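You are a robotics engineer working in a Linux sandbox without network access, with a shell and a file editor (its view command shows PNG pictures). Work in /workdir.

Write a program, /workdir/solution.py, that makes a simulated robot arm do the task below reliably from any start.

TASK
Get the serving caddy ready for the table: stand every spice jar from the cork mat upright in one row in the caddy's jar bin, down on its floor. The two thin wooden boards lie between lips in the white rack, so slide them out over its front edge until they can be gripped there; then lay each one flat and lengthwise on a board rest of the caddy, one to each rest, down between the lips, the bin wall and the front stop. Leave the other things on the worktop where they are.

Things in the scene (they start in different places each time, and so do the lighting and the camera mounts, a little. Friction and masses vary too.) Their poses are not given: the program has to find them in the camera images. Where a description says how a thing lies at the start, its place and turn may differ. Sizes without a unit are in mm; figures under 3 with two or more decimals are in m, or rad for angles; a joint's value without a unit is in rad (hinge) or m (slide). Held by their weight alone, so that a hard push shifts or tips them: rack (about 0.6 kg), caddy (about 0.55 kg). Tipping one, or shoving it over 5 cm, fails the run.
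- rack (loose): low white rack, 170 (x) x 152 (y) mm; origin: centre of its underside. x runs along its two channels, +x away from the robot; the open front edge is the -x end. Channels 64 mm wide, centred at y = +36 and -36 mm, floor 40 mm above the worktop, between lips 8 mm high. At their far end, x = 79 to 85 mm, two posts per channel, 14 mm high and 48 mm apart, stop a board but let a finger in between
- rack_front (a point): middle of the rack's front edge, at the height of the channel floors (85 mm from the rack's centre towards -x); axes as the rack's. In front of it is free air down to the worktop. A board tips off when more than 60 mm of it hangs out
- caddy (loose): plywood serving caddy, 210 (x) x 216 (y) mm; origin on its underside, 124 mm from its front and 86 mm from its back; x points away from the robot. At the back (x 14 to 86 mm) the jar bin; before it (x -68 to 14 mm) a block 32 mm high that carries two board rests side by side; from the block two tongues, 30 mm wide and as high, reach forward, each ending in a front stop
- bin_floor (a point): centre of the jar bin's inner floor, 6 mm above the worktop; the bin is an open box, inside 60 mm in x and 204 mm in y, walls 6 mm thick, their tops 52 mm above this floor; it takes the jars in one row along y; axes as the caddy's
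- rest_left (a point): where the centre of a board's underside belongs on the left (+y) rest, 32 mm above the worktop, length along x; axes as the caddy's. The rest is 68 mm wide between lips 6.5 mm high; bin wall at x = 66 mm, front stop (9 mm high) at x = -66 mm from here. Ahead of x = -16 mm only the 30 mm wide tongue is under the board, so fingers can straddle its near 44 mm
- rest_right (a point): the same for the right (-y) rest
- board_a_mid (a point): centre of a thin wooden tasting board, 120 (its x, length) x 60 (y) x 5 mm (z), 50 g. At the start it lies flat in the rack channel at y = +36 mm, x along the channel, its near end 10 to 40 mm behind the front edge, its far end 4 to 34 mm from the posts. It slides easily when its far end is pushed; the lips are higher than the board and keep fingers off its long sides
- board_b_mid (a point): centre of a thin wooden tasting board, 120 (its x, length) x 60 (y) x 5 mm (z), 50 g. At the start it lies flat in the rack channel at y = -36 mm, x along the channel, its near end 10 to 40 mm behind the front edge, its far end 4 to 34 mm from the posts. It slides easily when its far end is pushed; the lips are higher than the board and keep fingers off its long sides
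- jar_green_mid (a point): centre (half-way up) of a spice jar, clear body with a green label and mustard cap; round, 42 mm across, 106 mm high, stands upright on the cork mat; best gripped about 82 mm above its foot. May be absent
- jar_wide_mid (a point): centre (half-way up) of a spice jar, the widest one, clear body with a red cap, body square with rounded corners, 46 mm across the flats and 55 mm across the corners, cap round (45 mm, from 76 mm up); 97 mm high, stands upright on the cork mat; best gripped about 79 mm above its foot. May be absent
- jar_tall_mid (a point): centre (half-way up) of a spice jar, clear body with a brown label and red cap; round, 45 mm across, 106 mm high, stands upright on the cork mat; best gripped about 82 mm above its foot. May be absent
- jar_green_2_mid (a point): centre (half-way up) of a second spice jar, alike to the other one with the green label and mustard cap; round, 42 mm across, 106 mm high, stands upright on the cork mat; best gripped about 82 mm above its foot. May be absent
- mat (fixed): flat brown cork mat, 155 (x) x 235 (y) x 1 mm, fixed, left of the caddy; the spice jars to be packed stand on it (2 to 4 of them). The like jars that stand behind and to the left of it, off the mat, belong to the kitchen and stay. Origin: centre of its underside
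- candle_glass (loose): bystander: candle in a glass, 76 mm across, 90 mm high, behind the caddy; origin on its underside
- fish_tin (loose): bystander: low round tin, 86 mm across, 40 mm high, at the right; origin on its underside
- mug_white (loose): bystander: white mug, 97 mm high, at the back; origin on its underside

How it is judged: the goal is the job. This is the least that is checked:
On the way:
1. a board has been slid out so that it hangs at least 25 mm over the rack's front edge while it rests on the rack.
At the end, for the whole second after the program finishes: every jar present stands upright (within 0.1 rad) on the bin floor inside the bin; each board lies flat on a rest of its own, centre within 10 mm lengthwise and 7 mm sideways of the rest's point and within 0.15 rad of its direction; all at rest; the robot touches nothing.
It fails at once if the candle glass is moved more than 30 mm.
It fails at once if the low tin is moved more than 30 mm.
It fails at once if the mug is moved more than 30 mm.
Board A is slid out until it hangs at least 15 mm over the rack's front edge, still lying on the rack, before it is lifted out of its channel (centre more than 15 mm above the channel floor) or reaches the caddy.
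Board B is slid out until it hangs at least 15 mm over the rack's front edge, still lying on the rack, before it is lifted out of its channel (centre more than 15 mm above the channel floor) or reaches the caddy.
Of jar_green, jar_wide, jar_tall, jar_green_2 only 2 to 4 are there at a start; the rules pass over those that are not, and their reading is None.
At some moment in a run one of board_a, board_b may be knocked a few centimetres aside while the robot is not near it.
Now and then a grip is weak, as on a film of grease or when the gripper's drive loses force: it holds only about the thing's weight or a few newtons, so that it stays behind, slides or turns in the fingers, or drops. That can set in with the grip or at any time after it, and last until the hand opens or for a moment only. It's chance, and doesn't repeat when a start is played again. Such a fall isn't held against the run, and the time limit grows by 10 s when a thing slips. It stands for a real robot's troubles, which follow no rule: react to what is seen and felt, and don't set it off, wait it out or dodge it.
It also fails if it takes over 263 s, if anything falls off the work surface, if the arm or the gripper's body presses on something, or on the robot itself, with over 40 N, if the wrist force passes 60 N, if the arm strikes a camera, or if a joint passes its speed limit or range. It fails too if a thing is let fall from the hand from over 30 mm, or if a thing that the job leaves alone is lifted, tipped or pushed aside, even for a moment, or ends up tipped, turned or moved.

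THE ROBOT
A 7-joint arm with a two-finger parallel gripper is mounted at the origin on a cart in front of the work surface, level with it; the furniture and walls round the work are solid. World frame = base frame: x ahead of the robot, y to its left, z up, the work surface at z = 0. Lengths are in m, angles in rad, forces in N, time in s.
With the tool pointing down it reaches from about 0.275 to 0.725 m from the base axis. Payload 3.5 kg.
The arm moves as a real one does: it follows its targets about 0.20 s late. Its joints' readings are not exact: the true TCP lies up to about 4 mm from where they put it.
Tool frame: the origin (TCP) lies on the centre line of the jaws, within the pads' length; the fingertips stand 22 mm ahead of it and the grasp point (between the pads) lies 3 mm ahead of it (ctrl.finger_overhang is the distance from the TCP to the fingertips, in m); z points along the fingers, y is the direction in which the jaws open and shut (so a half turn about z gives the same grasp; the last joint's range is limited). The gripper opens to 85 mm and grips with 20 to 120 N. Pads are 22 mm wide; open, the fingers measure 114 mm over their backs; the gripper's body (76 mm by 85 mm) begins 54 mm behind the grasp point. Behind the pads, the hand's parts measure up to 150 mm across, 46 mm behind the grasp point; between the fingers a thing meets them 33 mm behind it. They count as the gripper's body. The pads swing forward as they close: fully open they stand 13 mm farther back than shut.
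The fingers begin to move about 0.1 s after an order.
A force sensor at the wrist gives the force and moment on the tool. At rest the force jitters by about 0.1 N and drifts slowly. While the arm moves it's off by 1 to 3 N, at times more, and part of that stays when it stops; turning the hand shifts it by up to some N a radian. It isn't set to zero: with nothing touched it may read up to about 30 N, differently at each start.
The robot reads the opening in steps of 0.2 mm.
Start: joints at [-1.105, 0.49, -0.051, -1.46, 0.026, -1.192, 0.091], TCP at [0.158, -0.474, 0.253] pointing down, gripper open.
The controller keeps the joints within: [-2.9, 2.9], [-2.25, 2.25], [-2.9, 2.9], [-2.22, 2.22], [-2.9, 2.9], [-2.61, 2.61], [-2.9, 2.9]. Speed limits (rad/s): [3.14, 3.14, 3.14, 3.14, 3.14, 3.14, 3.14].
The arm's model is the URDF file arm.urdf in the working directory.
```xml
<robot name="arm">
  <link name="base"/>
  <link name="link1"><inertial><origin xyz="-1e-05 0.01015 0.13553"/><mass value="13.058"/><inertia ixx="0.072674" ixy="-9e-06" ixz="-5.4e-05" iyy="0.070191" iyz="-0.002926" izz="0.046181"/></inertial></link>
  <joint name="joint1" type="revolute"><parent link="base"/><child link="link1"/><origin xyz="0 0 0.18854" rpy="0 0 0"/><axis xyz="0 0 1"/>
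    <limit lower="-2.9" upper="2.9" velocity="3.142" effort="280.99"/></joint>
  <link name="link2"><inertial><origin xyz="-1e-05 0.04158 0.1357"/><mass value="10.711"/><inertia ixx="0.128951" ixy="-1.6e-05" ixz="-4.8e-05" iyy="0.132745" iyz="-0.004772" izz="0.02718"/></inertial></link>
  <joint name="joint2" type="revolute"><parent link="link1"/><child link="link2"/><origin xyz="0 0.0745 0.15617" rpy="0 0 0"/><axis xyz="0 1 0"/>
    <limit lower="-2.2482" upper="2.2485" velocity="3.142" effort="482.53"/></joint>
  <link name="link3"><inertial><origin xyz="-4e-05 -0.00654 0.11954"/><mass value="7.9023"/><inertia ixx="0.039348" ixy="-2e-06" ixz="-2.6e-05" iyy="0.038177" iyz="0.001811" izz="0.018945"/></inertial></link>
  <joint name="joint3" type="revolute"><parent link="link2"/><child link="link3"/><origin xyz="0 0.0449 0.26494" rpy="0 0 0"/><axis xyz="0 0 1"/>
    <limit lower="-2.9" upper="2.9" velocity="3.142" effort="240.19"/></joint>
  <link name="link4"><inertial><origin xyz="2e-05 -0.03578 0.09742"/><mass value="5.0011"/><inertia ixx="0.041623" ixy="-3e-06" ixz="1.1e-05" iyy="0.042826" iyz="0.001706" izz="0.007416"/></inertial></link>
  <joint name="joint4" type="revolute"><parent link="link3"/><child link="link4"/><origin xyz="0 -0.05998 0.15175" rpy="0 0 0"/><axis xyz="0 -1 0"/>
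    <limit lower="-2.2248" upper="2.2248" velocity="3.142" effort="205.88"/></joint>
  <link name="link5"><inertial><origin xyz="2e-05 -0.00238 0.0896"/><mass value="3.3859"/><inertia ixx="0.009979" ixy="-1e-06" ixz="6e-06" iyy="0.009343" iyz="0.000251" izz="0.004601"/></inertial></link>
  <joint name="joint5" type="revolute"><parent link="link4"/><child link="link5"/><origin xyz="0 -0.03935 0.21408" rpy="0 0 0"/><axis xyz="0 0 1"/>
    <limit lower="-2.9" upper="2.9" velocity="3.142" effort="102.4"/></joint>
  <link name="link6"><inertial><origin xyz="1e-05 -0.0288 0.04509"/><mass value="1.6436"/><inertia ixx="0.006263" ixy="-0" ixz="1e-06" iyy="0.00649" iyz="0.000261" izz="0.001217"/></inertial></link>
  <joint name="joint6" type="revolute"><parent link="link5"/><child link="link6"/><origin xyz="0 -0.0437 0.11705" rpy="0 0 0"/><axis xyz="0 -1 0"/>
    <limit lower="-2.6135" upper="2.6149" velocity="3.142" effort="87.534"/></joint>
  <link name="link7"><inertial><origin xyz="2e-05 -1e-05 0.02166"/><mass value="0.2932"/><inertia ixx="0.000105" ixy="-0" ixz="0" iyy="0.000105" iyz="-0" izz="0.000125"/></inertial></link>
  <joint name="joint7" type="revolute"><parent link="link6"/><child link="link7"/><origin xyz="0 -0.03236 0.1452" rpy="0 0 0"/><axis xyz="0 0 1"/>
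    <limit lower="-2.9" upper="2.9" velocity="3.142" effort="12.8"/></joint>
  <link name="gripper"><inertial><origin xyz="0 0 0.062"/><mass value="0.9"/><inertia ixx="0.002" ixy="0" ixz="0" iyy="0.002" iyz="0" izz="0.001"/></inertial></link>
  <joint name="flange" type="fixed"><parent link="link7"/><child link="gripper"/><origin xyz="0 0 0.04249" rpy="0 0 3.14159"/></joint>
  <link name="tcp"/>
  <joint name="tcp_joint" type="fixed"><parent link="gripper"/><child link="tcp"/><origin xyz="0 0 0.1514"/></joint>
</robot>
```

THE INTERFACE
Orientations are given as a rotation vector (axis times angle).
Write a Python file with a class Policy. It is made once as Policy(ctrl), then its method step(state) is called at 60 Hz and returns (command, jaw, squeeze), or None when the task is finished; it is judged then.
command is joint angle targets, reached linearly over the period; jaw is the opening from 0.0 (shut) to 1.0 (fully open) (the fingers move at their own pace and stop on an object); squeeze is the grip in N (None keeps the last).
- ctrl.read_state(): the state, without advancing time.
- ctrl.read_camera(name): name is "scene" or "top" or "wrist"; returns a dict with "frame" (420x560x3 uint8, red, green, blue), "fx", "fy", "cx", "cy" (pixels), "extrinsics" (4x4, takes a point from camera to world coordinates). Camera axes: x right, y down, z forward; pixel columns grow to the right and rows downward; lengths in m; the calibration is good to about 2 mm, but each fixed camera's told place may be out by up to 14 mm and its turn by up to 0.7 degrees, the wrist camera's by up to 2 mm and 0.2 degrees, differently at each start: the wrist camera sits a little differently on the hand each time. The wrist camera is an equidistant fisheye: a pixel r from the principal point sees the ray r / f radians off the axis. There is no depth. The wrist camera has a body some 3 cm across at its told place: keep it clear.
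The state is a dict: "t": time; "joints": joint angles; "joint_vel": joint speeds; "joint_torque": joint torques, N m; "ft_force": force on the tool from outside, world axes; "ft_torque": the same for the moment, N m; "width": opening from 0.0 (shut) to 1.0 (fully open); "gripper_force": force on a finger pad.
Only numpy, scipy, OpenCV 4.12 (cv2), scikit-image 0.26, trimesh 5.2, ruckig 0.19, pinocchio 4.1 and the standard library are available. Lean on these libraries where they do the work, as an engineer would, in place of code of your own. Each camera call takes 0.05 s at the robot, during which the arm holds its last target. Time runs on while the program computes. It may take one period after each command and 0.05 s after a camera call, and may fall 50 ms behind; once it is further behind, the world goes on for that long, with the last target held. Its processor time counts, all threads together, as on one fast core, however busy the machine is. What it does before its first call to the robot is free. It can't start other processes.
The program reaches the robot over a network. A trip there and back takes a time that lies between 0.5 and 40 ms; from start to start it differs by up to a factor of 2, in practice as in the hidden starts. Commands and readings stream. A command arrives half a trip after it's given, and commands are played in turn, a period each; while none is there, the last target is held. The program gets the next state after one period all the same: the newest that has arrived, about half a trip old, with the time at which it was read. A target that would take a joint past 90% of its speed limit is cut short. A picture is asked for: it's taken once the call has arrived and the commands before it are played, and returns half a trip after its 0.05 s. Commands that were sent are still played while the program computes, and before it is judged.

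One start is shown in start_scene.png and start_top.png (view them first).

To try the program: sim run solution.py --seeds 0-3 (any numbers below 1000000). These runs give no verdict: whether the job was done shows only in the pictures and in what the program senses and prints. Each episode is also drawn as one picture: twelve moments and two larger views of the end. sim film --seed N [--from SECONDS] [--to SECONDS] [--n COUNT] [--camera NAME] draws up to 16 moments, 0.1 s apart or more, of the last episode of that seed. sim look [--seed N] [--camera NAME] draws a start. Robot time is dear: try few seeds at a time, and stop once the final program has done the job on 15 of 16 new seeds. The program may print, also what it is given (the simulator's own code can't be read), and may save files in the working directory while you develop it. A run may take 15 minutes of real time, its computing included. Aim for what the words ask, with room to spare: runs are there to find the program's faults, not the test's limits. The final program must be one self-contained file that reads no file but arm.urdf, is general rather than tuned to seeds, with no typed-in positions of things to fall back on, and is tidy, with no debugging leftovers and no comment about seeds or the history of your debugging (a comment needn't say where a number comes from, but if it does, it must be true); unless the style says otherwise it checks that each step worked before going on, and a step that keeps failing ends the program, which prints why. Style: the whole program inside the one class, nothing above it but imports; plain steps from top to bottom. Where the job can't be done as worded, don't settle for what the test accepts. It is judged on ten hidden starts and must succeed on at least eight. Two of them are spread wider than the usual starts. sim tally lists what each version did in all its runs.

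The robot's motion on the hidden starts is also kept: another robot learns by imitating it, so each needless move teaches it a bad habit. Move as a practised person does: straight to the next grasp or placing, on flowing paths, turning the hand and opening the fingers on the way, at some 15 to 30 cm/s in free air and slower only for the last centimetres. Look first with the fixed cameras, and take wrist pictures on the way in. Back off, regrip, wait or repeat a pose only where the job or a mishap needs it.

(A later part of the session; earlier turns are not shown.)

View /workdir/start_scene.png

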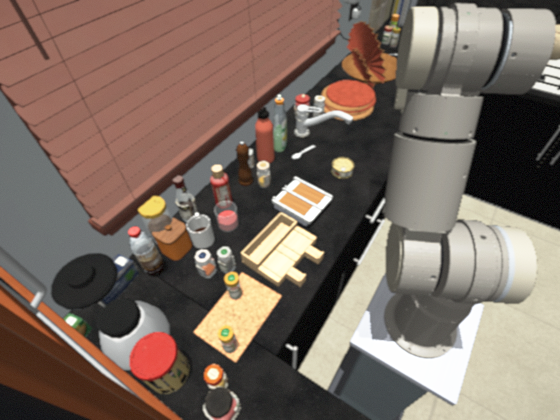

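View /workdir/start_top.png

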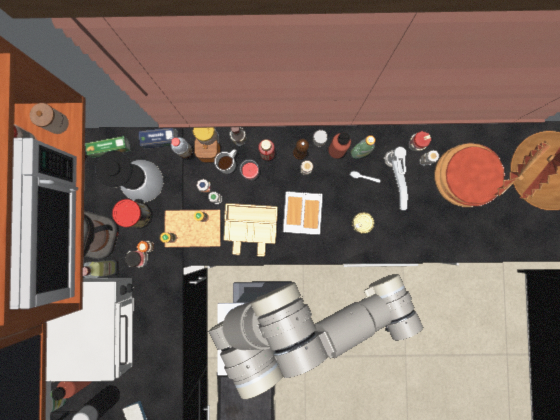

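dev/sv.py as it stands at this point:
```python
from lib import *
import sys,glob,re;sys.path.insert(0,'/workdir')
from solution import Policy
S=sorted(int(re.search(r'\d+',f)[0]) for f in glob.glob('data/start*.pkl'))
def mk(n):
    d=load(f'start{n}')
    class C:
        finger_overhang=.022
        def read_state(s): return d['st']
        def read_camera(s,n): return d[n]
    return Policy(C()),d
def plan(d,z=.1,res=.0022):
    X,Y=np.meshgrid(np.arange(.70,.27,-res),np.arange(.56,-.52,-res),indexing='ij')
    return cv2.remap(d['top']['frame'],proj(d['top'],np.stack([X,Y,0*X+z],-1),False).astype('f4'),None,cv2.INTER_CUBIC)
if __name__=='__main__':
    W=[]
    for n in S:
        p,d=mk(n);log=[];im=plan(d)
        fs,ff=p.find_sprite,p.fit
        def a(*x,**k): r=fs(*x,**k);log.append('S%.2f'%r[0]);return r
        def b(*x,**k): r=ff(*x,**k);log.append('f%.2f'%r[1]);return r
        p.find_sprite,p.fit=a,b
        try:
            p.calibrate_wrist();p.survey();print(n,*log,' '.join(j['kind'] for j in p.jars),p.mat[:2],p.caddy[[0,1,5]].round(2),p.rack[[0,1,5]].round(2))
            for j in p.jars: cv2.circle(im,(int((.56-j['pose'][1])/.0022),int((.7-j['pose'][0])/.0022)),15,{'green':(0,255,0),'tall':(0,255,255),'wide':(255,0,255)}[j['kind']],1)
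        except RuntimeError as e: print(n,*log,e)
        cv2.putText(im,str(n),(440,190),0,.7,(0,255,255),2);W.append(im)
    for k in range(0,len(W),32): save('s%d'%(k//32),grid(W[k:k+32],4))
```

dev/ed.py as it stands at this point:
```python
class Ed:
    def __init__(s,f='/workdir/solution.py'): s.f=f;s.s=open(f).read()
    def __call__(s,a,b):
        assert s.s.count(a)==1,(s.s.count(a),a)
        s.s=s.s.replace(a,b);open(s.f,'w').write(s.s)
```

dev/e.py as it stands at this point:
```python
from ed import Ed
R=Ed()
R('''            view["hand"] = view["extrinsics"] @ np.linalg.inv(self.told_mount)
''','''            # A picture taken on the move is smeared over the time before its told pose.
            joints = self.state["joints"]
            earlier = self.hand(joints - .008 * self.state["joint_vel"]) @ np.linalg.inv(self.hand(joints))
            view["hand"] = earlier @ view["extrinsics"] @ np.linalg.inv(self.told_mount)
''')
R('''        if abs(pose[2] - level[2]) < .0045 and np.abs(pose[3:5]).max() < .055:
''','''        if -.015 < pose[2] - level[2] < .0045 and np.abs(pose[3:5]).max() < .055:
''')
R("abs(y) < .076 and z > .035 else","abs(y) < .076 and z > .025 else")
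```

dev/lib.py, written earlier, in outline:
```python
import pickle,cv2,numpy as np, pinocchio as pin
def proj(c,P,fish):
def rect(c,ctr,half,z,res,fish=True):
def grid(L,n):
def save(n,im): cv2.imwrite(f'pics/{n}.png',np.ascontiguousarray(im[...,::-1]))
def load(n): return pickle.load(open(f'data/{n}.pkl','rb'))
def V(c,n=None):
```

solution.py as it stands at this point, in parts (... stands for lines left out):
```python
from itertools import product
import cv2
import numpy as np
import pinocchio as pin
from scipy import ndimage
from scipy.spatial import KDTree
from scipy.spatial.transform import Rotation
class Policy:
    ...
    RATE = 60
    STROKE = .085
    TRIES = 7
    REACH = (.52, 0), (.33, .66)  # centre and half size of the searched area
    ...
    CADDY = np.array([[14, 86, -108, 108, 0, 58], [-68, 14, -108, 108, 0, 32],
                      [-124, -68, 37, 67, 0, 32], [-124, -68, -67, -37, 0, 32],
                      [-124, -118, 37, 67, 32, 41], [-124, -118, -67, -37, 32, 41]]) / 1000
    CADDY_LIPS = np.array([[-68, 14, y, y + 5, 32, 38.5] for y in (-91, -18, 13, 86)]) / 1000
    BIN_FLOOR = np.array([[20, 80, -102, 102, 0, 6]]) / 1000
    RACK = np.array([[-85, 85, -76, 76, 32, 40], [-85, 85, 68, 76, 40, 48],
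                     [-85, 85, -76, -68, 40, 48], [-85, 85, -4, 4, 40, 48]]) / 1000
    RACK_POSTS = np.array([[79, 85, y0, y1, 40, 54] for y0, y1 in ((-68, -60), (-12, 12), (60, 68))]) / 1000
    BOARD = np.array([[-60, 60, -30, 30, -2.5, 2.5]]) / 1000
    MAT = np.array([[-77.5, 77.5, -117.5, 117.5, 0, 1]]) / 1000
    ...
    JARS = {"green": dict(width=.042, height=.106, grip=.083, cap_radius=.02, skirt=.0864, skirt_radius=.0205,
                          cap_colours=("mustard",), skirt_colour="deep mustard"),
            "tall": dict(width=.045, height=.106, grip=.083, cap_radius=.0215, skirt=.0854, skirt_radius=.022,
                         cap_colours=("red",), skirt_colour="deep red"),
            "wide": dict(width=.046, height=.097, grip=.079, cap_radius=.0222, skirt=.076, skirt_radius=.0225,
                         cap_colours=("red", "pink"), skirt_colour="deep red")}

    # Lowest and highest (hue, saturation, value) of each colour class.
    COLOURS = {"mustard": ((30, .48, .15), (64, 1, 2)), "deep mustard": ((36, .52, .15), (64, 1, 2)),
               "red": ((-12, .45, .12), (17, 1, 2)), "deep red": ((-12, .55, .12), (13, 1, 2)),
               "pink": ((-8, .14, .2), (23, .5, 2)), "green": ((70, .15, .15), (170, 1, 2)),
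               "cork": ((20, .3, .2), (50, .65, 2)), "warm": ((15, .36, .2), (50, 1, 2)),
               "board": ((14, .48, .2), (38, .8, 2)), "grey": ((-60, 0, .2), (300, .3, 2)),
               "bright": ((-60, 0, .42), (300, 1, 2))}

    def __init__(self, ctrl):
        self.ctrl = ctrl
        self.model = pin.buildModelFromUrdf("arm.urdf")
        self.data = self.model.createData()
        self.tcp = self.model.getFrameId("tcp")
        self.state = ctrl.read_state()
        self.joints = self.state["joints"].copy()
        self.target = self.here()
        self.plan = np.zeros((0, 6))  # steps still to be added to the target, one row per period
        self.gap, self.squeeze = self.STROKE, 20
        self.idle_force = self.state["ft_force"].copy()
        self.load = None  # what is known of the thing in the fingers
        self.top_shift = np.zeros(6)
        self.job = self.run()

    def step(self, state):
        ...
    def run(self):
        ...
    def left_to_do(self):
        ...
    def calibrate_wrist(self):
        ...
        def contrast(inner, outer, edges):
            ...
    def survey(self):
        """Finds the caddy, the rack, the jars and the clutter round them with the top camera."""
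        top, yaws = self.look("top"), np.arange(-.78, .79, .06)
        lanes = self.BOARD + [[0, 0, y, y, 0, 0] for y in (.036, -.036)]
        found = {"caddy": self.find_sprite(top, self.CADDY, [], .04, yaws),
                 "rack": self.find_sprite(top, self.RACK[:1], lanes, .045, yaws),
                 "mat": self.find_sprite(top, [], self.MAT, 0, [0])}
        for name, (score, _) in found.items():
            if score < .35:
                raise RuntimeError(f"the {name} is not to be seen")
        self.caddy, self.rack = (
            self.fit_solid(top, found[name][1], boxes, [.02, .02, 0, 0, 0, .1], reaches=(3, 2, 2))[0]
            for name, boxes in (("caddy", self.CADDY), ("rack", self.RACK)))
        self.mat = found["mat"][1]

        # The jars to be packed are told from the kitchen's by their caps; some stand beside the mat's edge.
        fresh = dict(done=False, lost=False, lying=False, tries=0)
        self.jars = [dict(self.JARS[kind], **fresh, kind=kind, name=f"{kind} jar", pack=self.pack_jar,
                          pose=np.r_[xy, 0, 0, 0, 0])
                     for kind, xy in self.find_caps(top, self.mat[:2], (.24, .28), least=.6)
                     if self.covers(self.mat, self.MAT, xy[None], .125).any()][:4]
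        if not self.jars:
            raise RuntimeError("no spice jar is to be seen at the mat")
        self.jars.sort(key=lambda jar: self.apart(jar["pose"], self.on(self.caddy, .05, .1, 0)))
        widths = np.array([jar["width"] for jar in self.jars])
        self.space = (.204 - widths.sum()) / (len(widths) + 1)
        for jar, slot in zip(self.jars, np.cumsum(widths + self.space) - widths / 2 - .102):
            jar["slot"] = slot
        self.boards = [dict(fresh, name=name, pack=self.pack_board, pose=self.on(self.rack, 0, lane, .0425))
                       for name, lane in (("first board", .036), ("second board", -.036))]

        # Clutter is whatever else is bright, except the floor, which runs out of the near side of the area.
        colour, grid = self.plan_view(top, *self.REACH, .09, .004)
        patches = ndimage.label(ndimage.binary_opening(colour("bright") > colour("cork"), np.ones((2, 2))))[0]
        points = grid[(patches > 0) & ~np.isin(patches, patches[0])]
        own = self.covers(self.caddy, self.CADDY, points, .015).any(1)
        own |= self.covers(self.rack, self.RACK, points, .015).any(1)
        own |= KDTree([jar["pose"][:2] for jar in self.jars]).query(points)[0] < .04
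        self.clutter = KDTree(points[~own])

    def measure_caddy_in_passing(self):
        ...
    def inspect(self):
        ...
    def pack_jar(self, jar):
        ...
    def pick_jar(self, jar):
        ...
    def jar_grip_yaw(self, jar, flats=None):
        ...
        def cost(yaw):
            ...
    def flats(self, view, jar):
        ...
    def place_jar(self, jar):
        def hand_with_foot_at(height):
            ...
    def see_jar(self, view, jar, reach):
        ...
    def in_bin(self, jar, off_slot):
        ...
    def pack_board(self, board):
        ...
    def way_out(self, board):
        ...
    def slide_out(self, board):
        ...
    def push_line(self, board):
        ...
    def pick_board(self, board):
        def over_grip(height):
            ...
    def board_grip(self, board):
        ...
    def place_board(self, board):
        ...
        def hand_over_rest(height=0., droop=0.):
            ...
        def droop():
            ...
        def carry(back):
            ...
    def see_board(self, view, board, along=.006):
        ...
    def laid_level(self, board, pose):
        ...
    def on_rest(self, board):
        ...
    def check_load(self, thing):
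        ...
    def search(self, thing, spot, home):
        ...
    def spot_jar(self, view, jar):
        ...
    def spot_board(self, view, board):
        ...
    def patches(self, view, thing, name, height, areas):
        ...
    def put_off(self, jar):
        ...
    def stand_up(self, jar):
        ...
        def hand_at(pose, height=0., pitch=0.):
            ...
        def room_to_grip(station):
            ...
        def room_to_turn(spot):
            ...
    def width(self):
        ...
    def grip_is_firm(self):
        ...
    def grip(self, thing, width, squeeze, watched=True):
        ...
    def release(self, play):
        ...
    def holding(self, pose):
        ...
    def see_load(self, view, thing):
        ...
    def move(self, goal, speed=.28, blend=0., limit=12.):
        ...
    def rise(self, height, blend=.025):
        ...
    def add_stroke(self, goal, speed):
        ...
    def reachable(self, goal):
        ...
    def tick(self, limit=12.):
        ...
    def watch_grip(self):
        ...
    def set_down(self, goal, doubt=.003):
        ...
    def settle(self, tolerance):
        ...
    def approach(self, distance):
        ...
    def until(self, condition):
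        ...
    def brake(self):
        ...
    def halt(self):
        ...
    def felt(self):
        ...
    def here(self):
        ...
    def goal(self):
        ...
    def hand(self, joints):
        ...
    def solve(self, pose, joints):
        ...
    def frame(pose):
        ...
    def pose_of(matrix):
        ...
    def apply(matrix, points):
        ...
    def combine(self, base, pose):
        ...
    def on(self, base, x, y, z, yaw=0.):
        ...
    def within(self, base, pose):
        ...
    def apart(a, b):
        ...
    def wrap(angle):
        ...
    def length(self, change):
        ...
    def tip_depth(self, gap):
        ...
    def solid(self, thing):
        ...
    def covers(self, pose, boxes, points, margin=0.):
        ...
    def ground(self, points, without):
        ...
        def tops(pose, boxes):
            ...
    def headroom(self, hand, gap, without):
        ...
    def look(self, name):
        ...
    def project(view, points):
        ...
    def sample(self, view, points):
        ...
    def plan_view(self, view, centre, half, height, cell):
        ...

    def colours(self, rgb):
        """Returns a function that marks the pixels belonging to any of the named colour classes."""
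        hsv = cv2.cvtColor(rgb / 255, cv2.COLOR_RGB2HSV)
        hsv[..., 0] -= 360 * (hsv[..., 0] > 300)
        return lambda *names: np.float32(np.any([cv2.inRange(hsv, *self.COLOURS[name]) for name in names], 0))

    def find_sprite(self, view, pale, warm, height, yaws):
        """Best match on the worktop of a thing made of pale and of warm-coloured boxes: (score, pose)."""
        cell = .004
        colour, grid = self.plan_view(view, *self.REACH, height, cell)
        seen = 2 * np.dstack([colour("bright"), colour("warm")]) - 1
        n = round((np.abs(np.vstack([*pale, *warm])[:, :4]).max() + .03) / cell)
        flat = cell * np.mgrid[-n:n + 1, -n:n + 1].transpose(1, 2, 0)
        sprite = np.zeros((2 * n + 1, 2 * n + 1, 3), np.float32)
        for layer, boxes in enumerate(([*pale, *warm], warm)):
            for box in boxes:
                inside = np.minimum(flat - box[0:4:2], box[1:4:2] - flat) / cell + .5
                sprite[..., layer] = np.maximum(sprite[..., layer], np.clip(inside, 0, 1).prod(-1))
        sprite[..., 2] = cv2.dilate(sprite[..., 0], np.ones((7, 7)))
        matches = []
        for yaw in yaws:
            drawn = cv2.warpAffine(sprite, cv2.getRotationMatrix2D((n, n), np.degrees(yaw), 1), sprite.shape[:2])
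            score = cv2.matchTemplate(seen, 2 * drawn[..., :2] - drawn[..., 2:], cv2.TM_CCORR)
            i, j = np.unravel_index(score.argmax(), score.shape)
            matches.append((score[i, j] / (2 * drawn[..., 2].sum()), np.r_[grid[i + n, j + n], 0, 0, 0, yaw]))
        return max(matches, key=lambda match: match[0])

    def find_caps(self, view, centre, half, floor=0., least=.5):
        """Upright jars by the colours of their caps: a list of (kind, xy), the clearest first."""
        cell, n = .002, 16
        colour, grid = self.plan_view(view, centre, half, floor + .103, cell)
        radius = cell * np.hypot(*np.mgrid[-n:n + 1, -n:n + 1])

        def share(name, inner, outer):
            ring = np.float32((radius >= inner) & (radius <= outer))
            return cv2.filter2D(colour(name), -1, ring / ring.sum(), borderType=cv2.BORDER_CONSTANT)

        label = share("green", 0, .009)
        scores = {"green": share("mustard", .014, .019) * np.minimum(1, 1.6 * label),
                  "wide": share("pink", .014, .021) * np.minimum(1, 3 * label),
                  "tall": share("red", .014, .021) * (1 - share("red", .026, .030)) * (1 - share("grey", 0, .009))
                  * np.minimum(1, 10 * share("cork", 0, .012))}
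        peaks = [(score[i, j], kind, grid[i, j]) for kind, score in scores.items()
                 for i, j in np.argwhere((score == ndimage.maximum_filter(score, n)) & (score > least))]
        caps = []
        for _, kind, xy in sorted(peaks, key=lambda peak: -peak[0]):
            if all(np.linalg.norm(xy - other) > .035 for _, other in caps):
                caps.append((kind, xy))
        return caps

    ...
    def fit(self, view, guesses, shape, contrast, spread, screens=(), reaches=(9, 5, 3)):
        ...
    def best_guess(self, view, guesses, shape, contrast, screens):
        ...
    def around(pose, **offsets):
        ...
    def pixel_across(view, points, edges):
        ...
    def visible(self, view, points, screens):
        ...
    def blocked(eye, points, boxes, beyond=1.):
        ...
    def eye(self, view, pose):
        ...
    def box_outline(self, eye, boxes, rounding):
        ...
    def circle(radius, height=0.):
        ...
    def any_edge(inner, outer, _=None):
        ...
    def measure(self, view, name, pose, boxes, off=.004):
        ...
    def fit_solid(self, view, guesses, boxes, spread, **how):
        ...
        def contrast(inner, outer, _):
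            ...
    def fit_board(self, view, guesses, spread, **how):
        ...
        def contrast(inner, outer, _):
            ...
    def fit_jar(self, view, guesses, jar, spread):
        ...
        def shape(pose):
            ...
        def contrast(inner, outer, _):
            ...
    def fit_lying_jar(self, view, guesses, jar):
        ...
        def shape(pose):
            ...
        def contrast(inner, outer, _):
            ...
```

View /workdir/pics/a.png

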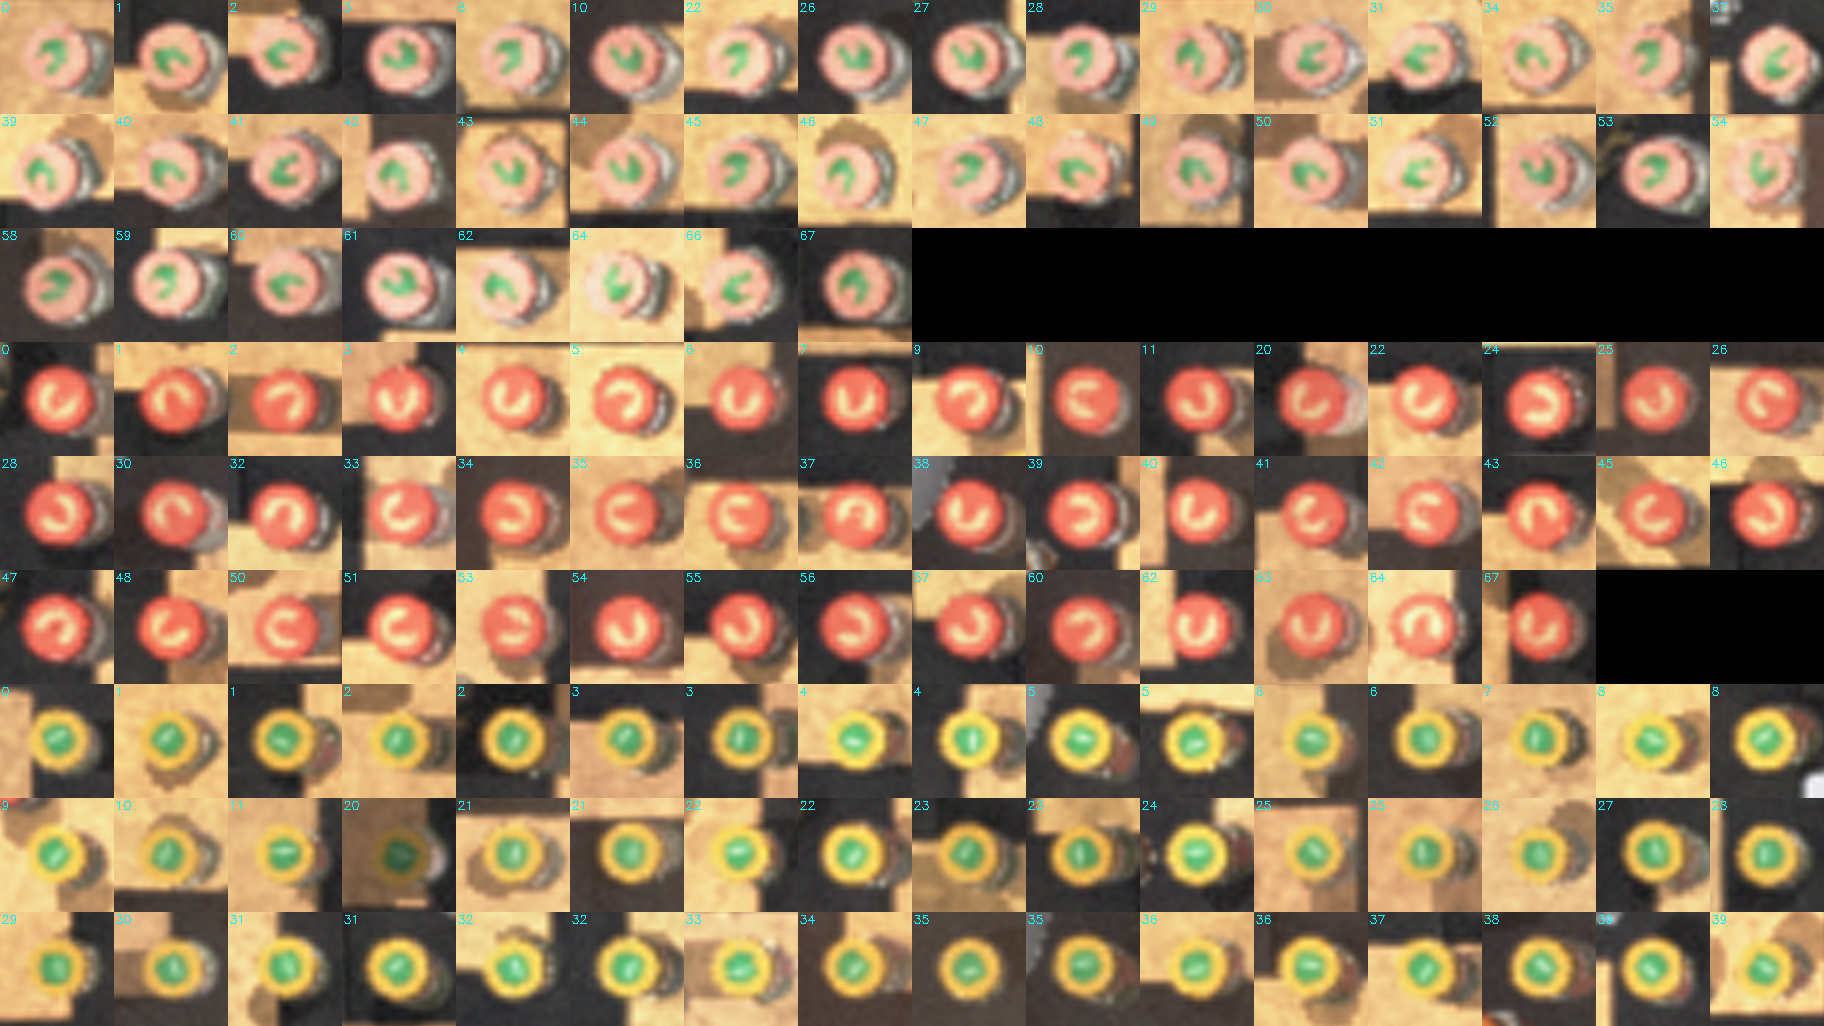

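```bash
cd /workdir; cat > dev/t10.py <<'EOF'
from sv import *
import pickle
T=pickle.load(open('data/truth.pkl','rb'))
def hsv(rgb):
    h=cv2.cvtColor(np.float32(rgb).reshape(1,-1,3)/255,cv2.COLOR_RGB2HSV)[0];h[:,0]-=360*(h[:,0]>300);return h
R={}
for n in S:
    p,d=mk(n);top=p.look('top');items=list(T[n])
    col,g=p.plan_view(top,(.6,.17),(.05,.06),.103,.002);m=cv2.GaussianBlur(col('green'),(0,0),4)
    for k,xy in T[n]: m[np.linalg.norm(g-xy,axis=-1)<.03]=0
    items.append(('kitchen',g[np.unravel_index(m.argmax(),m.shape)]))
    for k,xy in items:
        best=None
        for dx in np.arange(-.008,.009,.002):
          for dy in np.arange(-.008,.009,.002):
            c=xy+(dx,dy);pts=np.array([p.circle(r,.103)[::2,0] for r in (.015,.017,.019)])+np.r_[c,0]
            rgb=p.sample(top,pts).reshape(-1,3);v=rgb.std(0).sum()
            if k=='kitchen' and abs(dx)+abs(dy)>.003: continue
            if best is None or v<best[0]: best=v,c,rgb
        h=hsv(best[2]);R.setdefault(k,[]).append(np.r_[np.percentile(h[:,0],(15,50,85)),np.percentile(h[:,1],(15,50,85))*100,np.median(h[:,2])*100,n])
    for k,(x,y) in (('mat',(.47,.27)),):
        pts=np.stack(np.meshgrid(np.linspace(-.05,.05,20)+x,np.linspace(-.08,.08,20)+y,[0]),-1)[:,:,0]
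        h=hsv(p.sample(top,pts));R.setdefault(k,[]).append(np.r_[np.percentile(h[:,0],(25,50,75)),np.percentile(h[:,1],(25,50,75))*100,np.median(h[:,2])*100,n])
    if n in(23,24,45): continue
    p.survey()
    for k,base,b in (('caddy',p.caddy,(-.06,.01,-.1,.1,.032)),('board',p.rack,(-.03,.03,.02,.05,.045))):
        pts=p.apply(p.frame(base),np.stack(np.meshgrid(np.linspace(*b[:2],20),np.linspace(*b[2:4],20),[b[4]]),-1)[:,:,0])
        h=hsv(p.sample(top,pts));R.setdefault(k,[]).append(np.r_[np.percentile(h[:,0],(25,50,75)),np.percentile(h[:,1],(25,50,75))*100,np.median(h[:,2])*100,n])
for k,v in R.items():
    v=np.array(v);print(k);print(np.percentile(v[:,:7],(0,5,50,95,100),axis=0).round(0))
v=np.array(R['wide']);print(v[np.argsort(-v[:,1])[:6]].round());v=np.array(R['kitchen']);print(v[np.argsort(-v[:,4])[:6]].round())
EOF
python dev/t10.py
```

```text
green
[[35. 37. 40. 45. 54. 58. 51.]
 [37. 39. 42. 51. 56. 59. 86.]
 [40. 43. 45. 55. 59. 61. 91.]
 [45. 48. 51. 59. 62. 64. 95.]
 [46. 50. 52. 61. 63. 65. 96.]]
wide
[[14. 16. 19. 21. 26. 30. 87.]
 [14. 17. 20. 25. 29. 32. 91.]
 [18. 21. 24. 31. 34. 36. 94.]
 [22. 27. 31. 36. 37. 40. 96.]
 [24. 30. 34. 38. 40. 42. 96.]]
tall
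[[ 7.  9. 12. 47. 51. 54. 88.]
 [ 8.  9. 13. 49. 54. 57. 90.]
 [ 9. 11. 15. 53. 58. 60. 94.]
 [12. 15. 20. 56. 60. 62. 96.]
 [13. 16. 21. 57. 61. 63. 96.]]
kitchen
[[ -7.  20.  35.   0.   1.   3.  75.]
 [  4.  23.  41.   1.   2.   3.  79.]
 [ 27.  35.  56.   2.   4.   6.  82.]
 [ 37.  49. 110.   5.   6.   9.  87.]
 [ 47. 137. 229.   6.   8.  11.  89.]]
mat
[[27. 27. 28. 32. 34. 35. 51.]
 [28. 29. 30. 36. 37. 39. 82.]
 [34. 36. 37. 42. 43. 44. 93.]
 [42. 44. 45. 45. 46. 48. 96.]
 [44. 46. 48. 50. 50. 51. 96.]]
caddy
[[34. 42. 44.  8.  9. 11. 93.]
 [42. 44. 46.  9. 11. 13. 95.]
 [49. 51. 53. 20. 22. 25. 96.]
 [58. 59. 60. 26. 28. 31. 97.]
 [60. 60. 60. 28. 29. 35. 97.]]
board
[[23. 24. 24. 49. 50. 50. 72.]
 [25. 25. 26. 51. 51. 52. 83.]
 [28. 28. 29. 55. 55. 55. 90.]
 [32. 33. 34. 58. 58. 58. 95.]
 [34. 35. 39. 59. 59. 60. 96.]]
[[24. 30. 34. 21. 26. 30. 96. 64.]
 [24. 30. 33. 26. 30. 33. 96. 51.]
 [22. 27. 31. 26. 30. 33. 96. 22.]
 [21. 26. 29. 24. 28. 31. 96. 62.]
 [22. 25. 29. 28. 32. 35. 96. 46.]
 [20. 25. 29. 32. 36. 39. 96. 43.]]
[[32. 39. 50.  6.  8. 10. 81. 23.]
 [36. 41. 56.  6.  8. 11. 85.  1.]
 [29. 35. 51.  4.  6.  8. 80. 58.]
 [20. 25. 41.  5.  6.  8. 75.  6.]
 [20. 26. 35.  5.  6.  8. 77. 24.]
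 [29. 32. 47.  4.  6.  8. 81. 59.]]
```

```bash
cd /workdir/dev && cat > e.py <<'EOF'
from ed import Ed
R=Ed()
s=R.s
a=s.index('    COLOURS = {');b=s.index('    def __init__')
R(s[a:b],'''    COLOURS = {"mustard": ((30, .42, .15), (64, 1, 2)), "deep mustard": ((36, .52, .15), (64, 1, 2)),
               "red": ((-12, .38, .12), (22, 1, 2)), "deep red": ((-12, .55, .12), (13, 1, 2)),
               "pink": ((-8, .14, .2), (36, .42, 2)), "green": ((70, .15, .15), (170, 1, 2)),
               "cork": ((20, .26, .2), (54, .65, 2)), "warm": ((15, .31, .2), (52, 1, 2)),
               "board": ((14, .46, .2), (39, .8, 2)), "grey": ((-60, 0, .2), (300, .17, 2)),
               "bright": ((-60, 0, .42), (300, 1, 2))}

''')
a=s.index('        found = {"caddy"');b=s.index('        # The jars to be packed are told')
R(s[a:b],'''        self.caddy = self.find_solid(top, "caddy", self.CADDY, [], yaws)
        self.rack = self.find_solid(top, "rack", self.RACK, lanes, yaws)
        self.mat = self.find_solid(top, "mat", self.MAT, self.MAT, [0])

''')
a=s.index('    def find_sprite');b=s.index('    def find_caps')
R(s[a:b],'''    def find_solid(self, view, name, boxes, warm, yaws):
        """Finds a light thing, with warm-coloured parts, on the worktop: of the best matches, the one that fits."""
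        cell = .004
        colour, grid = self.plan_view(view, *self.REACH, boxes[:, 5].mean(), cell)
        seen = np.dstack([2 * colour("bright") - 1, colour("warm") - .5])
        n = round((np.abs(boxes[:, :4]).max() + .03) / cell)
        flat = cell * np.mgrid[-n:n + 1, -n:n + 1].transpose(1, 2, 0)
        sprite = np.zeros((2 * n + 1, 2 * n + 1, 3), np.float32)
        for layer, parts in enumerate((boxes, warm)):
            for box in parts:
                inside = np.minimum(flat - box[0:4:2], box[1:4:2] - flat) / cell + .5
                sprite[..., layer] = np.maximum(sprite[..., layer], np.clip(inside, 0, 1).prod(-1))
        sprite[..., 2] = cv2.dilate(sprite[..., 0], np.ones((7, 7)))
        scores = []
        for yaw in yaws:
            drawn = cv2.warpAffine(sprite, cv2.getRotationMatrix2D((n, n), np.degrees(yaw), 1), sprite.shape[:2])
            scores.append(cv2.matchTemplate(seen, 2 * drawn[..., :2] - drawn[..., 2:], cv2.TM_CCORR))
        score, turn = np.max(scores, 0), np.argmax(scores, 0)
        peaks = sorted(zip(*np.where(score == ndimage.maximum_filter(score, 15))), key=lambda peak: -score[peak])
        fits = [self.fit_solid(view, np.r_[grid[i + n, j + n], 0, 0, 0, yaws[turn[i, j]]], boxes,
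                               [.02, .02, 0, 0, 0, .1], reaches=(3, 2, 2)) for i, j in peaks[:3]]
        pose, share = max(fits, key=lambda fit: fit[1])
        if share < .45:
            raise RuntimeError(f"the {name} is not to be seen")
        return pose

''')
a=s.index('        def share(name, inner, outer):');b=s.index('        peaks = [(score[i, j], kind')
R(s[a:b],'''        def share(inner, outer, *names):
            ring = np.float32((radius >= inner) & (radius <= outer))
            return cv2.filter2D(colour(*names), -1, ring / ring.sum(), borderType=cv2.BORDER_CONSTANT)

        label = share(0, .012, "green")
        scores = {"green": share(.014, .019, "mustard") * np.minimum(.9 + label / 10, 3 * label),
                  "wide": share(.014, .021, "pink", "red") * np.minimum(.9 + label / 10, 7 * label),
                  "tall": share(.014, .021, "red") * (1 - share(.026, .030, "red")) * (1 - share(0, .009, "grey"))
                  * np.minimum(1, 10 * share(0, .012, "cork")) * (1 - label)}
''')
EOF
python e.py; cd ..; cat > dev/t11.py <<'EOF'
from sv import *
import pickle,time
T=pickle.load(open('data/truth.pkl','rb'))
import solution,inspect
src=open('/workdir/solution.py').read().replace("        caps = []\n","        caps = [];self.peaks=peaks\n");g={};exec(src,g)
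import sv;sv.Policy=g['Policy']
tr={};fa=[];cross=[];err={};F=[]
for n in S:
    p,d=mk(n);log=[];ff=p.fit
    def b(*x,**k): r=ff(*x,**k);log.append(r[1]);return r
    p.fit=b;t=time.process_time()
    try: p.survey()
    except RuntimeError as e: print(n,e);continue
    F.append(np.r_[n,log,time.process_time()-t])
    if sorted(j['kind'] for j in p.jars)!=sorted(k for k,_ in T[n]): print(n,'WRONG',[j['kind'] for j in p.jars])
    p.find_caps(p.look('top'),p.mat[:2],(.24,.28),least=.1)
    for k,xy in T[n]:
        near=[(s,kk,q) for s,kk,q in p.peaks if np.linalg.norm(q-xy)<.02]
        tr.setdefault(k,[]).append((max([s for s,kk,q in near if kk==k],default=0),n));cross.append((max([s for s,kk,q in near if kk!=k],default=0),n,k))
        err.setdefault(k,[]).append(min(np.linalg.norm(j['pose'][:2]-xy) for j in p.jars))
    fa+=[(round(float(s),2),n,kk,q.round(2).tolist(),bool(p.covers(p.mat,p.MAT,q[None],.125).any())) for s,kk,q in p.peaks if all(np.linalg.norm(q-xy)>.035 for _,xy in T[n])]
for k in tr: print(k,np.array(sorted(tr[k])[:5]).round(2).tolist(),np.sort(err[k])[-4:])
print(sorted(cross)[-4:]);print(*sorted(fa)[-8:],sep='\n')
F=np.array(F);print(F[:,1:].min(0).round(2),F[:,1:].max(0).round(2),sep='\n');print(F[F[:,[1,4,7]].min(1)<.8].round(2))
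EOF
python dev/t11.py
```

```text
23 the caddy is not to be seen
green [[0.97, 58.0], [0.97, 10.0], [0.97, 34.0], [0.97, 43.0], [0.97, 54.0]] [0.0029 0.0031 0.0033 0.0034]
wide [[0.9, 34.0], [0.92, 51.0], [0.92, 46.0], [0.92, 39.0], [0.92, 64.0]] [0.008  0.0083 0.0083 0.0101]
tall [[0.76, 54.0], [0.84, 51.0], [0.84, 34.0], [0.86, 24.0], [0.87, 36.0]] [0.0026 0.0026 0.0027 0.0029]
[(np.float32(0.49245182), 54, 'green'), (np.float32(0.49292904), 35, 'green'), (np.float32(0.4969287), 60, 'green'), (np.float32(0.5018914), 42, 'green')]
(0.53, 30, 'tall', [0.68, 0.11], False)
(0.53, 34, 'wide', [0.59, 0.16], True)
(0.64, 41, 'tall', [0.69, 0.13], False)
(0.68, 3, 'tall', [0.7, 0.09], False)
(0.68, 26, 'tall', [0.68, 0.1], False)
(0.7, 1, 'tall', [0.68, 0.15], False)
(0.77, 10, 'tall', [0.7, 0.1], False)
(0.77, 40, 'tall', [0.67, 0.1], False)
[0.83 0.12 0.12 1.   0.38 0.17 0.69 0.32 0.21 0.38]
[1.   0.39 0.34 1.   0.6  0.54 1.   1.   1.   0.73]
[[ 1.    0.98  0.21  0.23  1.    0.46  0.38  0.79  0.69  0.42  0.51]
 [ 9.    0.83  0.18  0.19  1.    0.49  0.24  0.73  0.67  0.41  0.65]
 [34.    0.85  0.19  0.14  1.    0.43  0.17  0.69  0.42  0.4   0.41]]
```

```bash
cd /workdir/dev && cat > e.py <<'EOF'
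from ed import Ed
R=Ed()
R('''colour("warm") - .5])''','''(colour("warm") - .5) * (len(warm) > 0)])''')
R('''for i, j in peaks[:3]]
        pose, share = max(fits, key=lambda fit: fit[1])
        if share < .45:
''','''for i, j in peaks[:4]]
        pose, share = next((fit for fit in fits if fit[1] > .6), max(fits, key=lambda fit: fit[1]))
        if share < .45:
''')
R('''np.minimum(1, 10 * share(0, .012, "cork"))''','''np.minimum(1, 4 * share(0, .012, "cork"))''')
EOF
python e.py; cd ..; sed -i 's/F\[:,\[1,4,7\]\]/F[:,[1,5,9]]/' dev/t11.py; python dev/t11.py; python dev/sv.py 2>&1 | tail -3
```

```text
green [[0.97, 58.0], [0.97, 23.0], [0.97, 10.0], [0.97, 23.0], [0.97, 34.0]] [0.0029 0.0031 0.0033 0.0034]
wide [[0.9, 34.0], [0.92, 51.0], [0.92, 46.0], [0.92, 39.0], [0.92, 64.0]] [0.008  0.0083 0.0083 0.0101]
tall [[0.76, 54.0], [0.84, 51.0], [0.84, 34.0], [0.86, 24.0], [0.87, 36.0]] [0.0026 0.0026 0.0027 0.0029]
[(np.float32(0.49245182), 54, 'green'), (np.float32(0.49292904), 35, 'green'), (np.float32(0.4969287), 60, 'green'), (np.float32(0.5018914), 42, 'green')]
(0.53, 30, 'tall', [0.68, 0.11], False)
(0.53, 34, 'wide', [0.59, 0.16], True)
(0.53, 41, 'tall', [0.68, 0.13], False)
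(0.58, 3, 'tall', [0.7, 0.09], False)
(0.68, 26, 'tall', [0.68, 0.1], False)
(0.7, 1, 'tall', [0.68, 0.15], False)
(0.77, 10, 'tall', [0.69, 0.1], False)
(0.77, 40, 'tall', [0.67, 0.1], False)
[0.83 0.41 0.15 0.12 1.   0.38 0.17 0.39 0.69 0.32 0.21 0.14 0.41]
[1.   0.66 0.58 0.49 1.   0.6  0.54 0.54 1.   1.   1.   0.7  0.66]
[[ 1.    0.98  0.46  0.28  0.21  1.    0.46  0.38  0.44  0.79  0.69  0.42  0.42  0.47]
 [ 9.    0.83  0.45  0.45  0.33  1.    0.49  0.24  0.44  0.73  0.67  0.41  0.41  0.42]
 [34.    0.85  0.42  0.51  0.34  1.    0.43  0.17  0.48  0.69  0.42  0.4   0.21  0.51]]
    fs,ff=p.find_sprite,p.fit
          ^^^^^^^^^^^^^
AttributeError: 'Policy' object has no attribute 'find_sprite'. Did you mean: 'find_solid'?
```

```bash
cd /workdir; cat > dev/t12.py <<'EOF'
from sv import *
import pickle
T=pickle.load(open('data/truth.pkl','rb'));W=[]
it=[(40,(.67,.1)),(10,(.695,.1)),(1,(.68,.15)),(26,(.68,.1))]+[(n,[xy for k,xy in T[n] if k=='tall'][0]) for n in(54,51,64,20)]
for n,xy in it:
    p,d=mk(n);top=p.look('top');c=p.find_caps(top,xy,(.05,.05),least=.3)[0][1]
    col,g=p.plan_view(top,c,(.034,.034),.103,.002);r=np.linalg.norm(g-c,axis=-1);rgb=p.sample(top,np.dstack([g,0*r+.103]));h=cv2.cvtColor(rgb/255,cv2.COLOR_RGB2HSV);h[...,0]-=360*(h[...,0]>300)
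    print(n,c,[(a,np.median(h[(r>=a)&(r<=b)],0).round(2).tolist(),round(float(col('red')[(r>=a)&(r<=b)].mean()),2),round(float(col('cork')[(r>=a)&(r<=b)].mean()),2)) for a,b in((0,.012),(.014,.021),(.024,.028))])
    W.append(rect(top,c,.05,.103,.0005,False)[:199,:199])
save('a',grid(W,8))
EOF
python dev/t12.py
```

View /workdir/pics/a.png

```text
40 [0.676 0.104] [(0, [20.079999923706055, 0.5899999737739563, 0.3100000023841858], 0.97, 0.51), (0.014, [19.8799991607666, 0.5799999833106995, 0.3100000023841858], 0.87, 0.44), (0.024, [18.969999313354492, 0.2800000011920929, 0.3400000035762787], 0.3, 0.21)]
10 [0.699 0.1  ] [(0, [18.889999389648438, 0.5099999904632568, 0.33000001311302185], 0.98, 0.28), (0.014, [18.969999313354492, 0.5099999904632568, 0.33000001311302185], 0.99, 0.23), (0.024, [18.6200008392334, 0.3499999940395355, 0.3700000047683716], 0.42, 0.15)]
1 [0.678 0.146] [(0, [21.6200008392334, 0.6600000262260437, 0.2800000011920929], 0.57, 0.3), (0.014, [20.65999984741211, 0.6299999952316284, 0.2800000011920929], 0.75, 0.4), (0.024, [22.40999984741211, 0.36000001430511475, 0.3400000035762787], 0.29, 0.3)]
26 [0.684 0.096] [(0, [20.110000610351562, 0.5600000023841858, 0.30000001192092896], 0.86, 0.57), (0.014, [20.59000015258789, 0.550000011920929, 0.30000001192092896], 0.81, 0.63), (0.024, [18.719999313354492, 0.3499999940395355, 0.33000001311302185], 0.32, 0.29)]
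54 [0.578 0.236] [(0, [22.549999237060547, 0.44999998807907104, 0.9599999785423279], 0.5, 0.57), (0.014, [10.460000038146973, 0.5699999928474426, 0.9399999976158142], 0.97, 0.04), (0.024, [9.90999984741211, 0.41999998688697815, 0.49000000953674316], 0.65, 0.03)]
51 [0.548 0.256] [(0, [28.690000534057617, 0.41999998688697815, 0.9599999785423279], 0.34, 0.67), (0.014, [12.399999618530273, 0.5699999928474426, 0.9599999785423279], 0.96, 0.11), (0.024, [10.029999732971191, 0.41999998688697815, 0.5299999713897705], 0.44, 0.26)]
64 [0.4996 0.164 ] [(0, [30.559999465942383, 0.3799999952316284, 0.9599999785423279], 0.33, 0.69), (0.014, [14.779999732971191, 0.5199999809265137, 0.9599999785423279], 0.88, 0.17), (0.024, [28.950000762939453, 0.38999998569488525, 0.949999988079071], 0.06, 0.74)]
20 [0.488 0.336] [(0, [16.149999618530273, 0.5299999713897705, 0.8899999856948853], 0.67, 0.38), (0.014, [9.260000228881836, 0.5899999737739563, 0.8700000047683716], 1.0, 0.0), (0.024, [10.619999885559082, 0.41999998688697815, 0.5600000023841858], 0.51, 0.17)]
```

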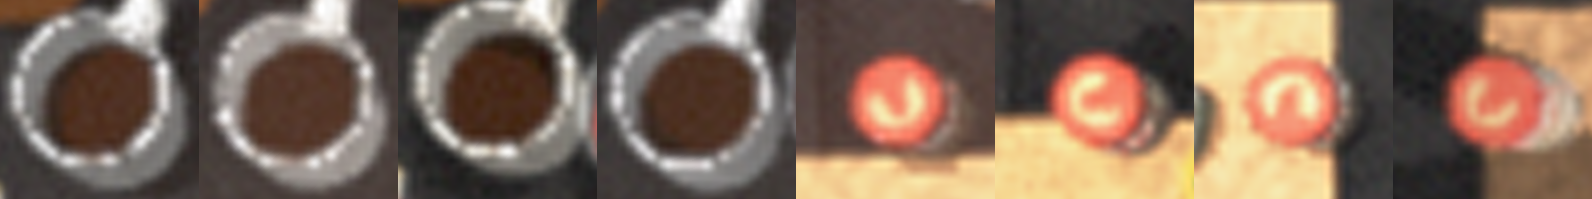

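```bash
cd /workdir/dev && cat > e.py <<'EOF'
from ed import Ed
R=Ed()
R('''4 * share(0, .012, "cork"))''','''6 * share(0, .012, "cream"))''')
R('''((-12, .38, .12), (22, 1, 2))''','''((-12, .4, .12), (20, 1, 2))''')
R('''               "bright": ((-60, 0, .42), (300, 1, 2))}''','''               "cream": ((20, .17, .4), (60, .6, 2)), "bright": ((-60, 0, .42), (300, 1, 2))}''')
R('''        pose, share = next((fit for fit in fits if fit[1] > .6), max(fits, key=lambda fit: fit[1]))
''','''        pose, share = fits[np.argmax([fit[1] - .1 * rank for rank, fit in enumerate(fits)])]
''')
R("(.24, .28), least=.6)","(.24, .28), least=.65)")
R('''(1 - share(.026, .030, "red"))''','''(1 - share(.027, .031, "red"))''')
EOF
python e.py; cd ..; python dev/t11.py
cat > dev/t13.py <<'EOF'
# cap scores in the wrist pictures of the logged runs
from lib import *
import re,sys
src=open('/workdir/solution.py').read().replace("        caps = []\n","        caps = [];self.peaks=peaks\n");g={};exec(src,g);Policy=g['Policy']
p=Policy.__new__(Policy);p.ctrl=type('c',(),{'finger_overhang':.022});o=[]
for s in sys.argv[1:]:
    P,L,N=load('r'+s)
    for l in N:
        m=re.search(r'#(\d+) fit fit_jar see_jar \[(.*?)\].*share ([\d.]+)',l)
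        if not m: continue
        q=np.array(m[2].split(),float);v=V(P[int(m[1])]);p.find_caps(v,q[:2],(.055,.055),q[2],least=.1)
        b=sorted([(round(float(a),2),k,round(np.linalg.norm(xy-q[:2])*1e3,1)) for a,k,xy in p.peaks if np.linalg.norm(xy-q[:2])<.035])[::-1]
        sh=p.fit_jar(v,q,p.JARS[b[0][1]],[.01,.01,.002,0,0,0])
        o.append((b[0],b[1:2],s,m[1],m[3],round(sh[1],2),(sh[0]-q)[:3]*1e3))
for x in sorted(o,key=lambda x:x[0][0])[:8]: print(x)
print();[print(x) for x in sorted(o,key=lambda x:-x[0][2])[:5]]
print();[print(x) for x in sorted(o,key=lambda x:x[0][0]-(x[1][0][0] if x[1] else 0))[:5]]
print();[print(x) for x in sorted(o,key=lambda x:x[5])[:5]]
EOF
python dev/t13.py 2 20 21 22 25 26 27
```

```text
green [[0.97, 58.0], [0.97, 23.0], [0.97, 10.0], [0.97, 23.0], [0.97, 34.0]] [0.0029 0.0031 0.0033 0.0034]
wide [[0.9, 34.0], [0.91, 48.0], [0.92, 51.0], [0.92, 46.0], [0.92, 39.0]] [0.008  0.0083 0.0083 0.0101]
tall [[0.84, 64.0], [0.85, 4.0], [0.87, 51.0], [0.89, 22.0], [0.9, 36.0]] [0.0023 0.0025 0.0029 0.0049]
[(np.float32(0.49245182), 54, 'green'), (np.float32(0.49292904), 35, 'green'), (np.float32(0.4969287), 60, 'green'), (np.float32(0.5018914), 42, 'green')]
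(0.5, 34, 'wide', [0.6, 0.13], True)
(0.5, 34, 'wide', [0.6, 0.13], True)
(0.5, 58, 'wide', [0.6, 0.17], True)
(0.5, 58, 'wide', [0.6, 0.17], True)
(0.51, 54, 'wide', [0.61, 0.16], True)
(0.51, 59, 'wide', [0.58, 0.16], True)
(0.52, 54, 'wide', [0.61, 0.13], True)
(0.53, 34, 'wide', [0.59, 0.16], True)
[0.83 0.41 0.15 0.12 1.   0.38 0.17 0.39 0.69 0.32 0.21 0.14 0.42]
[1.   0.66 0.58 0.49 1.   0.6  0.54 0.54 1.   1.   1.   0.7  0.67]
[[ 1.    0.98  0.46  0.28  0.21  1.    0.46  0.38  0.44  0.79  0.69  0.42  0.42  0.52]
 [ 9.    0.83  0.45  0.45  0.33  1.    0.49  0.24  0.44  0.73  0.67  0.41  0.41  0.6 ]
 [34.    0.85  0.42  0.51  0.34  1.    0.43  0.17  0.48  0.69  0.42  0.4   0.21  0.5 ]]
((0.87, 'green', np.float64(2.0)), [(0.52, 'wide', np.float64(18.9))], '20', '2', '0.66', np.float64(0.76), array([ 0.0218, -0.1111,  0.2566]))
((0.88, 'green', np.float64(2.8)), [(0.13, 'wide', np.float64(12.2))], '2', '11', '0.87', np.float64(0.95), array([-0.0042, -0.3444,  0.8249]))
((0.91, 'tall', np.float64(2.0)), [], '26', '4', '0.87', np.float64(0.87), array([ 0.0134, -0.0687,  0.16  ]))
((0.92, 'green', np.float64(2.0)), [(0.25, 'wide', np.float64(26.0))], '2', '8', '0.77', np.float64(0.83), array([-0.0204, -0.1714,  0.3913]))
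((0.92, 'tall', np.float64(0.0)), [], '22', '5', '0.97', np.float64(0.96), array([ 0.0036, -0.0753,  0.1622]))
((0.92, 'tall', np.float64(0.0)), [], '22', '7', '0.97', np.float64(0.97), array([ 0.0378, -0.0838,  0.0864]))
((0.92, 'tall', np.float64(0.0)), [], '25', '7', '0.98', np.float64(0.98), array([ 0.0287, -0.046 ,  0.2266]))
((0.92, 'green', np.float64(2.0)), [(0.28, 'green', np.float64(30.6))], '25', '8', '0.76', np.float64(0.79), array([ 0.044 , -0.0982,  0.1817]))

((0.95, 'wide', np.float64(6.0)), [(0.95, 'wide', np.float64(4.0))], '27', '7', '0.97', np.float64(0.97), array([ 0.0348, -0.0091, -0.0248]))
((0.93, 'wide', np.float64(4.0)), [(0.12, 'tall', np.float64(22.8))], '2', '7', '0.90', np.float64(0.89), array([-0.0533,  0.0013,  0.127 ]))
((0.95, 'wide', np.float64(4.0)), [(0.21, 'tall', np.float64(12.2))], '26', '8', '0.86', np.float64(0.85), array([0.0644, 0.0088, 0.1064]))
((0.95, 'wide', np.float64(4.0)), [(0.24, 'tall', np.float64(12.0))], '26', '10', '0.83', np.float64(0.86), array([ 0.0026, -0.1608,  0.546 ]))
((0.95, 'wide', np.float64(4.0)), [(0.15, 'tall', np.float64(30.5))], '26', '25', '0.94', np.float64(0.97), array([-0.0388,  0.0098, -0.2501]))

((0.95, 'wide', np.float64(6.0)), [(0.95, 'wide', np.float64(4.0))], '27', '7', '0.97', np.float64(0.97), array([ 0.0348, -0.0091, -0.0248]))
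((0.99, 'green', np.float64(2.0)), [(0.99, 'green', np.float64(0.0))], '27', '20', '0.98', np.float64(0.98), array([0.0401, 0.054 , 0.1631]))
((0.87, 'green', np.float64(2.0)), [(0.52, 'wide', np.float64(18.9))], '20', '2', '0.66', np.float64(0.76), array([ 0.0218, -0.1111,  0.2566]))
((0.96, 'tall', np.float64(0.0)), [(0.59, 'wide', np.float64(18.0))], '2', '2', '1.00', np.float64(1.0), array([ 0.0596, -0.1179,  0.3255]))
((0.99, 'green', np.float64(0.0)), [(0.57, 'wide', np.float64(18.1))], '26', '25', '0.93', np.float64(0.94), array([0.0141, 0.0046, 0.5123]))

((0.87, 'green', np.float64(2.0)), [(0.52, 'wide', np.float64(18.9))], '20', '2', '0.66', np.float64(0.76), array([ 0.0218, -0.1111,  0.2566]))
((0.98, 'tall', np.float64(0.0)), [], '20', '18', '0.74', np.float64(0.76), array([ 0.0216, -0.1445,  0.3616]))
((0.99, 'green', np.float64(2.8)), [(0.4, 'wide', np.float64(17.2))], '26', '5', '0.77', np.float64(0.78), array([ 0.14  , -0.2274,  0.0101]))
((0.92, 'green', np.float64(2.0)), [(0.28, 'green', np.float64(30.6))], '25', '8', '0.76', np.float64(0.79), array([ 0.044 , -0.0982,  0.1817]))
((0.92, 'green', np.float64(2.0)), [(0.25, 'wide', np.float64(26.0))], '2', '8', '0.77', np.float64(0.83), array([-0.0204, -0.1714,  0.3913]))
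```

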